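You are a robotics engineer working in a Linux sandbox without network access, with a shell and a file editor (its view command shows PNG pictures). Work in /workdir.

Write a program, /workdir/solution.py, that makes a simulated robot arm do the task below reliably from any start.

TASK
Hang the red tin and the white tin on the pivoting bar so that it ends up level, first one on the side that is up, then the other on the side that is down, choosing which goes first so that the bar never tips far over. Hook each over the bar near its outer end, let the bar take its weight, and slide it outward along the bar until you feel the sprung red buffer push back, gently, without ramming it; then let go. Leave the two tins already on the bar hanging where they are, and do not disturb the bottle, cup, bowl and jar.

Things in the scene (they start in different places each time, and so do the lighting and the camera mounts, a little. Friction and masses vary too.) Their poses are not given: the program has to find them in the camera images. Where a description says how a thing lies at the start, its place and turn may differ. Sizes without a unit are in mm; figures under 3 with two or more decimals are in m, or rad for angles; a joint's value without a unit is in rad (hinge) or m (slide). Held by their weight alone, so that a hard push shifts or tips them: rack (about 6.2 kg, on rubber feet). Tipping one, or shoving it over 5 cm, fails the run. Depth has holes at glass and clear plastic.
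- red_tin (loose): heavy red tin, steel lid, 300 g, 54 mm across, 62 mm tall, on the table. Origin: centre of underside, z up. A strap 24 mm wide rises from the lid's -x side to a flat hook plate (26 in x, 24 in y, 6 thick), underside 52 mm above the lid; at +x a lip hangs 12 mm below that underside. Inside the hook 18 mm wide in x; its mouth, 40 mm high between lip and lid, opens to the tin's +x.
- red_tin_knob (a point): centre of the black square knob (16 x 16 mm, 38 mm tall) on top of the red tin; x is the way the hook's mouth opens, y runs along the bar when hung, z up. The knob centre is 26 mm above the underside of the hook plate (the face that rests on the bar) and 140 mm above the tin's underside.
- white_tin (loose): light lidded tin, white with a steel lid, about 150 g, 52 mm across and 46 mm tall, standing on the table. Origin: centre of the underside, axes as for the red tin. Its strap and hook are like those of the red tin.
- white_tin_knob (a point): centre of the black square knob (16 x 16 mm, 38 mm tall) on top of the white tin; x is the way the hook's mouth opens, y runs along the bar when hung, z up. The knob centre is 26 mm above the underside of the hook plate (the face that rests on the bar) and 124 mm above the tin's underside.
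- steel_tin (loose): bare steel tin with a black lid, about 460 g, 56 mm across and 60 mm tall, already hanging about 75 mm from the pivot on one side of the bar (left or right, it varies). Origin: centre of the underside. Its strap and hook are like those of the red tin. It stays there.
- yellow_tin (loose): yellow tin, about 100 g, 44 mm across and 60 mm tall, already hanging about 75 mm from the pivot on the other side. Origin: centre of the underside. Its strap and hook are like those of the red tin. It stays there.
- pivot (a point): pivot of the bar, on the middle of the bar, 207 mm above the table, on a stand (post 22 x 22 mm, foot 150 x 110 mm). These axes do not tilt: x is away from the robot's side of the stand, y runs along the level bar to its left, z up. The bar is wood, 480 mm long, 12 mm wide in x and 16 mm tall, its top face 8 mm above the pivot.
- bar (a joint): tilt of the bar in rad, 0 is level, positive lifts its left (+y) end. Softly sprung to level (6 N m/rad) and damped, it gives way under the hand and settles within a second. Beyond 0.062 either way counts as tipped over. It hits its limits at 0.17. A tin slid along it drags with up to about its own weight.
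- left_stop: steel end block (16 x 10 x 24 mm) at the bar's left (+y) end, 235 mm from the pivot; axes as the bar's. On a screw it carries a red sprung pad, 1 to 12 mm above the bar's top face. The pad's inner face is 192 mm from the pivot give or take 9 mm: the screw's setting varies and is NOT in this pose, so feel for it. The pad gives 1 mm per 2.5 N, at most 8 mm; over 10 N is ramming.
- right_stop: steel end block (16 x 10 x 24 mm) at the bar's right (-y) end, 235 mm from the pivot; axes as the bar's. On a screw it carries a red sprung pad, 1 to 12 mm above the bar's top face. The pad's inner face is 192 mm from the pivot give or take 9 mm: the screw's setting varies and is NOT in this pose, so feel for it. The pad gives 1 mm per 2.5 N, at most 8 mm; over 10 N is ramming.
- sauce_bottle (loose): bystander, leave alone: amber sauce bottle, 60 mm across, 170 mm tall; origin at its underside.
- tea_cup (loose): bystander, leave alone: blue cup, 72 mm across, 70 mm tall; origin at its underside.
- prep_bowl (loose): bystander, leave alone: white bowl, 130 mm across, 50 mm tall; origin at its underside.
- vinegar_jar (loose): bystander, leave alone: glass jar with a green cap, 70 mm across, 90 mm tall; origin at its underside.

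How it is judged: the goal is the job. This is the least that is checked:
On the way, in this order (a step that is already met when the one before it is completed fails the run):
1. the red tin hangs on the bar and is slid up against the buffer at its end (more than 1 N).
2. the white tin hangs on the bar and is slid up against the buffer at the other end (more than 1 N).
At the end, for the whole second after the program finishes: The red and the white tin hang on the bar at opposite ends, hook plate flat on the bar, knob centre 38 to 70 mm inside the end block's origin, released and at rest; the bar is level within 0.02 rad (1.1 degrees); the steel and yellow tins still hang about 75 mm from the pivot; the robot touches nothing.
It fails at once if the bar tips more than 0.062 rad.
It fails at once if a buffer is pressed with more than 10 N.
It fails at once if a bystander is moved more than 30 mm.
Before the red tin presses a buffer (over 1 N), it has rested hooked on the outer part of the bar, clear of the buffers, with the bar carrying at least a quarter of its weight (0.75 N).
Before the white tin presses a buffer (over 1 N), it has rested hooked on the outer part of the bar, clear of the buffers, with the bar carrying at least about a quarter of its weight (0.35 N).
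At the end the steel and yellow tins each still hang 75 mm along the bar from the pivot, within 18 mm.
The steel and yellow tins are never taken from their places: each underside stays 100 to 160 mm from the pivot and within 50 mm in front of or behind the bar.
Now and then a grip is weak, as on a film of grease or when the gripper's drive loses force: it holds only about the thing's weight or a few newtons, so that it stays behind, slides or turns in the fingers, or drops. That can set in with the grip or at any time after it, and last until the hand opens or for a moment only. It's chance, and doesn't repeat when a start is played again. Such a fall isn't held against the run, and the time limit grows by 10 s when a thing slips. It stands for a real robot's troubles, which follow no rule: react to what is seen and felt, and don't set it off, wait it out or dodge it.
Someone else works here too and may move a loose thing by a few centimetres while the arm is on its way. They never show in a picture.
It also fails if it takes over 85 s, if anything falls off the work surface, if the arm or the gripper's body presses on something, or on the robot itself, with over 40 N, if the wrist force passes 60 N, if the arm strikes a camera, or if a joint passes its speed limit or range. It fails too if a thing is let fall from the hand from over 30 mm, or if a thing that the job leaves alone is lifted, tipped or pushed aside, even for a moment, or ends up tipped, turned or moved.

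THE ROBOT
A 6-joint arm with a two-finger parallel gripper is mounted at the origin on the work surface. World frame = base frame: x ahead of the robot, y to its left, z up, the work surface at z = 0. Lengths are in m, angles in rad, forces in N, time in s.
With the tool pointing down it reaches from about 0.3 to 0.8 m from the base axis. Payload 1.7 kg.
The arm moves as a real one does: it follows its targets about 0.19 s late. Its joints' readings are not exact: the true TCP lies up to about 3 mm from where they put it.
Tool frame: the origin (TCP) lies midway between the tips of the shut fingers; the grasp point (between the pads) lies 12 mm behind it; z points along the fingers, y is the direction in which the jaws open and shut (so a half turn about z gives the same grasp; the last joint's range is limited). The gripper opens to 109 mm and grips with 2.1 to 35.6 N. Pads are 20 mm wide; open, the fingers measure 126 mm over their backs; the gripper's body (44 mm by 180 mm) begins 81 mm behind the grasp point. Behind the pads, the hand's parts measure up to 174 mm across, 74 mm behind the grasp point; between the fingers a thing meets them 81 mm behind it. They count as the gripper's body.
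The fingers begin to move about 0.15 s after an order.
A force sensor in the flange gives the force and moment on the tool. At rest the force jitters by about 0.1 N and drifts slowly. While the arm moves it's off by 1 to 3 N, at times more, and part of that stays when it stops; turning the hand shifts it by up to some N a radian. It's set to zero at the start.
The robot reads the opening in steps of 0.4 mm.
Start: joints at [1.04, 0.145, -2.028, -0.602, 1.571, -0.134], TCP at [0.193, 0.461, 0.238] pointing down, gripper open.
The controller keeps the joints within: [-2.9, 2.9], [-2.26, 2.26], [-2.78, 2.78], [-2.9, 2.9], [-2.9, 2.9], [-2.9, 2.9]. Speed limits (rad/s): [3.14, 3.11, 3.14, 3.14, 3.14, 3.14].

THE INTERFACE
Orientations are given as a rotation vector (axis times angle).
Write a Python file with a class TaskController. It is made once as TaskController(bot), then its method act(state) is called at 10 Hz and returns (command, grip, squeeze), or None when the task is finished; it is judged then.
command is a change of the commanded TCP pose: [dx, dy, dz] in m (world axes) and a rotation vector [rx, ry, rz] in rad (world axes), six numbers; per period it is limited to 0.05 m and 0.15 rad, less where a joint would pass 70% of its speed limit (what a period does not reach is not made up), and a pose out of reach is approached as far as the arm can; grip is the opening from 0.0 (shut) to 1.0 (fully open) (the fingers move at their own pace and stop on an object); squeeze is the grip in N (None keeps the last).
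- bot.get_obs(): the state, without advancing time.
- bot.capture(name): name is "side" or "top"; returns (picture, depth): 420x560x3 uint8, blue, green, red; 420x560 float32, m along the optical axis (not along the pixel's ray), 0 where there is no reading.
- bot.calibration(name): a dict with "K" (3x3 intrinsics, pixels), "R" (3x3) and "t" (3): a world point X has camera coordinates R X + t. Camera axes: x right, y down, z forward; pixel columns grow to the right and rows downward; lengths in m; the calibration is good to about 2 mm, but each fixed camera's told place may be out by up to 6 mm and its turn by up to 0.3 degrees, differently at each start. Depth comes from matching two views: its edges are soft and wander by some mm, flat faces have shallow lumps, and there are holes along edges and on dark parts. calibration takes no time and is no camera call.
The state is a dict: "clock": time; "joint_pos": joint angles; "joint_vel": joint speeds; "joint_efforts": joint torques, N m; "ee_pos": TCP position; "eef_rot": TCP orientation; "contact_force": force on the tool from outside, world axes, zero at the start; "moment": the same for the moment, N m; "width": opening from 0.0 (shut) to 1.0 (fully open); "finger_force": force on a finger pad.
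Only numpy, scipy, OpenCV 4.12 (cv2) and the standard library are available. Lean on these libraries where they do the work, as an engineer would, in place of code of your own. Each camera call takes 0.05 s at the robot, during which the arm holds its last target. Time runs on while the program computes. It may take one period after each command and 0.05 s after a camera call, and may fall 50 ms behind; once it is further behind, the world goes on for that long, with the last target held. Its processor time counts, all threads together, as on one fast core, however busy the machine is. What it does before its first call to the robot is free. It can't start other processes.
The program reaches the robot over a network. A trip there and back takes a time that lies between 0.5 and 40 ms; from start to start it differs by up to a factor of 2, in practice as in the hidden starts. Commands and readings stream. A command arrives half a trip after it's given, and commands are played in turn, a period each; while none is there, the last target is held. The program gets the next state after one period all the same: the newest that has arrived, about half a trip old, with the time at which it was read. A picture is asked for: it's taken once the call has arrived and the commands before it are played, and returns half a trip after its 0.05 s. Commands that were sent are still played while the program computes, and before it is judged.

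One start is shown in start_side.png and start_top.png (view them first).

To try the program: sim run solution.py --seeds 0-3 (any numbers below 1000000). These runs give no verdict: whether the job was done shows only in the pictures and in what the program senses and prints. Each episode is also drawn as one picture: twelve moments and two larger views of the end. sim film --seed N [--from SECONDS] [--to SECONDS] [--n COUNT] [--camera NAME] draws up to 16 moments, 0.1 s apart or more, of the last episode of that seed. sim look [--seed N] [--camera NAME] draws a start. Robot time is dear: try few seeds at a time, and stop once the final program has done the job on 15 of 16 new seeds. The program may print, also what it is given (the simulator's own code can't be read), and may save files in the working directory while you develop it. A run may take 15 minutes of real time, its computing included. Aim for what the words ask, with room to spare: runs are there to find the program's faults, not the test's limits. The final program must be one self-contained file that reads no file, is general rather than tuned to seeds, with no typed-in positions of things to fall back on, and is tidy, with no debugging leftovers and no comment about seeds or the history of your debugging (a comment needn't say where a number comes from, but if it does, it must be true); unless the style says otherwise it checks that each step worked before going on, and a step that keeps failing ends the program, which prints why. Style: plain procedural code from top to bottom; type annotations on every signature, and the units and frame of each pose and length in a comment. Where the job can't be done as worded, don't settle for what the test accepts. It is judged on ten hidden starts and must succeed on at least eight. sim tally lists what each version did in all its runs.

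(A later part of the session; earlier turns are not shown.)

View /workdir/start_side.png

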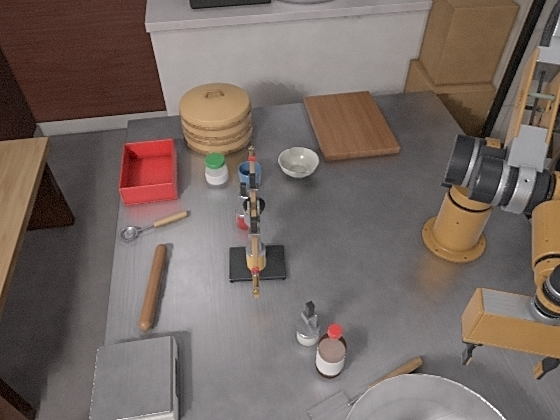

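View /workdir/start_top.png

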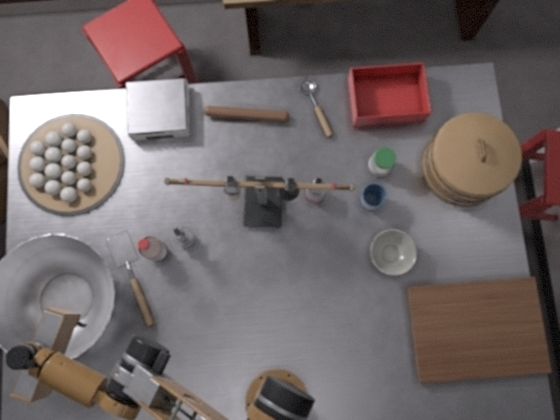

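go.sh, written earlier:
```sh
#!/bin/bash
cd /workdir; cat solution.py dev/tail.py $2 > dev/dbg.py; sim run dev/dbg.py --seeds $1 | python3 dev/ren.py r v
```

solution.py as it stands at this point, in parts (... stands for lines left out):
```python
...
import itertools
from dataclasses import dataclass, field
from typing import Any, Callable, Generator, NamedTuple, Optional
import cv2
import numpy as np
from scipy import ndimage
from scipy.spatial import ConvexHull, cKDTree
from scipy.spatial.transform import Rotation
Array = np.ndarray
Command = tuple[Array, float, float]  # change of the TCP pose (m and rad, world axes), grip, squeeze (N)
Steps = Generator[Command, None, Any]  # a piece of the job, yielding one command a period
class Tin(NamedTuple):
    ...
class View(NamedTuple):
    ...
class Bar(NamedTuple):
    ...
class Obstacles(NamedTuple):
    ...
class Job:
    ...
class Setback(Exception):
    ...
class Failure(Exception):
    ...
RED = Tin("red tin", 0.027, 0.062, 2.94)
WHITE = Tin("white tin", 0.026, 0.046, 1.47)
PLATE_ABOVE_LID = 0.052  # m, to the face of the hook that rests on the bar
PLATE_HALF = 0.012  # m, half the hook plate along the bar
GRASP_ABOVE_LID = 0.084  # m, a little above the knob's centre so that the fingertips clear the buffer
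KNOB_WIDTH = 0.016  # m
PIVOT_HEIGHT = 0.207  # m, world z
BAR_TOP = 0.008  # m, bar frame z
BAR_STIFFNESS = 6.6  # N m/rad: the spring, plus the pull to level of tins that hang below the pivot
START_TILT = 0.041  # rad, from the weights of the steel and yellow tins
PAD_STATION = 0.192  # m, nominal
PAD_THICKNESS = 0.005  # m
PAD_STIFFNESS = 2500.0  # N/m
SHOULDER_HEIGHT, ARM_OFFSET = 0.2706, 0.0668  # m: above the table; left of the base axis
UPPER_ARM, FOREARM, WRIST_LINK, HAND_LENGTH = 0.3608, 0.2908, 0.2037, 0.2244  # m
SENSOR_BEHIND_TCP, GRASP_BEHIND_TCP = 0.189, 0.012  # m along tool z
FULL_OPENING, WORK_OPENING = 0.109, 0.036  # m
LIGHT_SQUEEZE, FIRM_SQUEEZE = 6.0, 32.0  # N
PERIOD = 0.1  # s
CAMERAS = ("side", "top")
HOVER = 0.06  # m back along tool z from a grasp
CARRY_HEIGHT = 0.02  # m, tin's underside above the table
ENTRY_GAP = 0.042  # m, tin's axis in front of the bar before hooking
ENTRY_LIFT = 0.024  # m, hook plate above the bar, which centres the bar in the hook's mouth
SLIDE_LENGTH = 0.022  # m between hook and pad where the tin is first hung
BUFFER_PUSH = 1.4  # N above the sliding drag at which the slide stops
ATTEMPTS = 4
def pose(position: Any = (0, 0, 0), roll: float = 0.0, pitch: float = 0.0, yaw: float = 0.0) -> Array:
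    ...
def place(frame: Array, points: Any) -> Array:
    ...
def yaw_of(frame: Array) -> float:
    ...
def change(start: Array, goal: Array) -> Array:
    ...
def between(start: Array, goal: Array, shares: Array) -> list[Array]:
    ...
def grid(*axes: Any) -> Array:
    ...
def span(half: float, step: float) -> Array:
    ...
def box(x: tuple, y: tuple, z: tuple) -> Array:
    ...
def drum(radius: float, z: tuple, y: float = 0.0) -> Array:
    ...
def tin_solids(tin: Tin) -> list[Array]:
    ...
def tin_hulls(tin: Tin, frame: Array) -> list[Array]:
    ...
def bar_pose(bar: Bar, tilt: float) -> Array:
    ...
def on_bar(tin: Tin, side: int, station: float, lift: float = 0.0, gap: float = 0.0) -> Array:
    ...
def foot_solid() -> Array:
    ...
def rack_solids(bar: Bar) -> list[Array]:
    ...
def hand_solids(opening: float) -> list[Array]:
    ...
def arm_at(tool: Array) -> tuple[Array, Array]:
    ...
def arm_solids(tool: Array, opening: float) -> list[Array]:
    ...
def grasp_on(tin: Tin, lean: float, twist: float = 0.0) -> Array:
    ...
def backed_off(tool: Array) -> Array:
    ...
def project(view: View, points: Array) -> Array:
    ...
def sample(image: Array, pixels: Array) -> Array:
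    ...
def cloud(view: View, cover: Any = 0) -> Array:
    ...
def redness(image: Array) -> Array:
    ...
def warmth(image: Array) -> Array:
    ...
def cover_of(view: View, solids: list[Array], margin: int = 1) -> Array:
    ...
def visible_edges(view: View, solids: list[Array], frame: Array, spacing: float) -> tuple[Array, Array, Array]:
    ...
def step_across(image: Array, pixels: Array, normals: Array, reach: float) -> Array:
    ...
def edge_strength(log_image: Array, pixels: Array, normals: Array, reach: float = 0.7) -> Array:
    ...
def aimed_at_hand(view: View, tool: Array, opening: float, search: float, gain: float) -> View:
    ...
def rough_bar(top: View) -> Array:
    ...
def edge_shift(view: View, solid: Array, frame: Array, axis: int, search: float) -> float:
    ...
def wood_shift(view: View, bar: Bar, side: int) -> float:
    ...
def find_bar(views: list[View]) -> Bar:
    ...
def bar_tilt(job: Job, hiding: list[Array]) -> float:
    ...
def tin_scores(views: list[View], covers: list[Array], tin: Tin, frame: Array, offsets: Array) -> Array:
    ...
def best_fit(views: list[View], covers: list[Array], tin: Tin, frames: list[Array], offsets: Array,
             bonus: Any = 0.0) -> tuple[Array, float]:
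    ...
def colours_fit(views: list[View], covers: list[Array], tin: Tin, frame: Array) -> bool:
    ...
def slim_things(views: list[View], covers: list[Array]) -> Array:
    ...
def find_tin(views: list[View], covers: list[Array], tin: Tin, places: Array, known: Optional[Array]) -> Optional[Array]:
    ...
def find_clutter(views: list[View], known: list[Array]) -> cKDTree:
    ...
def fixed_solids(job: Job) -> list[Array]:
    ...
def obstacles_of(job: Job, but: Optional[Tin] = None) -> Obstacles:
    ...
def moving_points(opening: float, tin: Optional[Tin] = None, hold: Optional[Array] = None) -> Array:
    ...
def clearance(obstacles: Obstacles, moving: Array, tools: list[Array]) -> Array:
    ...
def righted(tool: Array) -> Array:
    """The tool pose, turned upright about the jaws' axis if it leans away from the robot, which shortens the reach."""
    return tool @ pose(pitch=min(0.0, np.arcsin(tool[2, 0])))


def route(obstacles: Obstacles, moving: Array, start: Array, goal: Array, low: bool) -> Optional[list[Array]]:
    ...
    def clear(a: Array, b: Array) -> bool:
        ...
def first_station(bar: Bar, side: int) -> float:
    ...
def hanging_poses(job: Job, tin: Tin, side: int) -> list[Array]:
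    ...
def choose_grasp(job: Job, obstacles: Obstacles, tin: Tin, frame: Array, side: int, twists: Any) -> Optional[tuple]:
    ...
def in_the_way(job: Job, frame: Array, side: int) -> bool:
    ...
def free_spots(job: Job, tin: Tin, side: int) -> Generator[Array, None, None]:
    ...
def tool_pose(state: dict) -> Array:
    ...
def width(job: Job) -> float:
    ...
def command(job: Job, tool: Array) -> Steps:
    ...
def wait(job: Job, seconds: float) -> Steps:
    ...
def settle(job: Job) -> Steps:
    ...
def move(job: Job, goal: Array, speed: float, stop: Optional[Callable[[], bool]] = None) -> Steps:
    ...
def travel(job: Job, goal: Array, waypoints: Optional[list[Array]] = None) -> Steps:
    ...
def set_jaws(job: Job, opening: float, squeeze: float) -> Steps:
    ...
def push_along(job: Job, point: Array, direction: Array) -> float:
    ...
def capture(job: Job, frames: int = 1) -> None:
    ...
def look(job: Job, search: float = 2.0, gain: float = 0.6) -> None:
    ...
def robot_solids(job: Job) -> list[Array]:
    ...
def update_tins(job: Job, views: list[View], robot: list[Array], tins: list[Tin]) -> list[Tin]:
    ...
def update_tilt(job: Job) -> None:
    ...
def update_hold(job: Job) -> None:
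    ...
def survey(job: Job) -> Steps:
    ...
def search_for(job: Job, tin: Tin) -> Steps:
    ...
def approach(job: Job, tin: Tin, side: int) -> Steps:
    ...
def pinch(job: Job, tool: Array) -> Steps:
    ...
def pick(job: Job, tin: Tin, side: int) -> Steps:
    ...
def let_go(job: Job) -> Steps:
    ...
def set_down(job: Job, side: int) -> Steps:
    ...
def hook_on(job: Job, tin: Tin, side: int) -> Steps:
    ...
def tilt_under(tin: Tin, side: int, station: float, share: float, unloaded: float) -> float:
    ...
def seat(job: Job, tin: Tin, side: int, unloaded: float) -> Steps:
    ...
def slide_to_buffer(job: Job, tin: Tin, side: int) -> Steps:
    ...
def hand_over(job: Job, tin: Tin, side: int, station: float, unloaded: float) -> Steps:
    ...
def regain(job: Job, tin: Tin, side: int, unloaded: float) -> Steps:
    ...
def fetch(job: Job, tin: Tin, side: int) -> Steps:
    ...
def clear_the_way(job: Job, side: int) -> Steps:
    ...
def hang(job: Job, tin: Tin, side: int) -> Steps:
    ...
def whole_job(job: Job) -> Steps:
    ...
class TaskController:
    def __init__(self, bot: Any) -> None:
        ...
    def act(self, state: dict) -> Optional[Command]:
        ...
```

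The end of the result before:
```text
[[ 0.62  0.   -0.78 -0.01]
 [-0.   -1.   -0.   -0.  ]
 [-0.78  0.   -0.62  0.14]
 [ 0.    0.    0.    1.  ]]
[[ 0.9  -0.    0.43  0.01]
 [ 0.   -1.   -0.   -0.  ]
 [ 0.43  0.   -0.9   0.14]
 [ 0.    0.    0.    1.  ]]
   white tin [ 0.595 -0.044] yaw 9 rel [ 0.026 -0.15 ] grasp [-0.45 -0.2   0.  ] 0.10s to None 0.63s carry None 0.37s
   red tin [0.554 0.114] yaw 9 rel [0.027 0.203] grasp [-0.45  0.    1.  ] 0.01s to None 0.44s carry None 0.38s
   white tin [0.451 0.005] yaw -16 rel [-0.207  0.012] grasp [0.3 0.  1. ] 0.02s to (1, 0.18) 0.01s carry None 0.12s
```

```bash
cd /workdir/dev; sed -i 's/pose(pitch=min(0.0, np.arcsin(tool\[2, 0\])))/pose(pitch=max(0.0, -np.arcsin(tool[2, 0])))/' ../solution.py; OMP_NUM_THREADS=1 python3 off.py | grep -E "None|-0.45"; ./go.sh 1,4,11,3 2>&1 | head -3; 
```

```text
   white tin [ 0.595 -0.044] yaw 9 rel [ 0.026 -0.15 ] grasp [-0.45 -0.2   0.  ] 0.09s to (3, 0.31) 0.05s carry (5, 0.4) 0.46s
   red tin [0.554 0.114] yaw 9 rel [0.027 0.203] grasp [-0.45  0.    1.  ] 0.01s to (3, 0.31) 0.04s carry (5, 0.47) 0.56s
   white tin [0.451 0.005] yaw -16 rel [-0.207  0.012] grasp [0.3 0.  1. ] 0.02s to (1, 0.18) 0.01s carry None 0.11s
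seed 1: ran (57.48 s, 1.69 s of it while the program computed)
  peaks (forces smoothed over 0.04 s; joint_speed as a share of its limit): {'wrist_N': 4.19, 'joint_speed': 0.44}
  printed:
```

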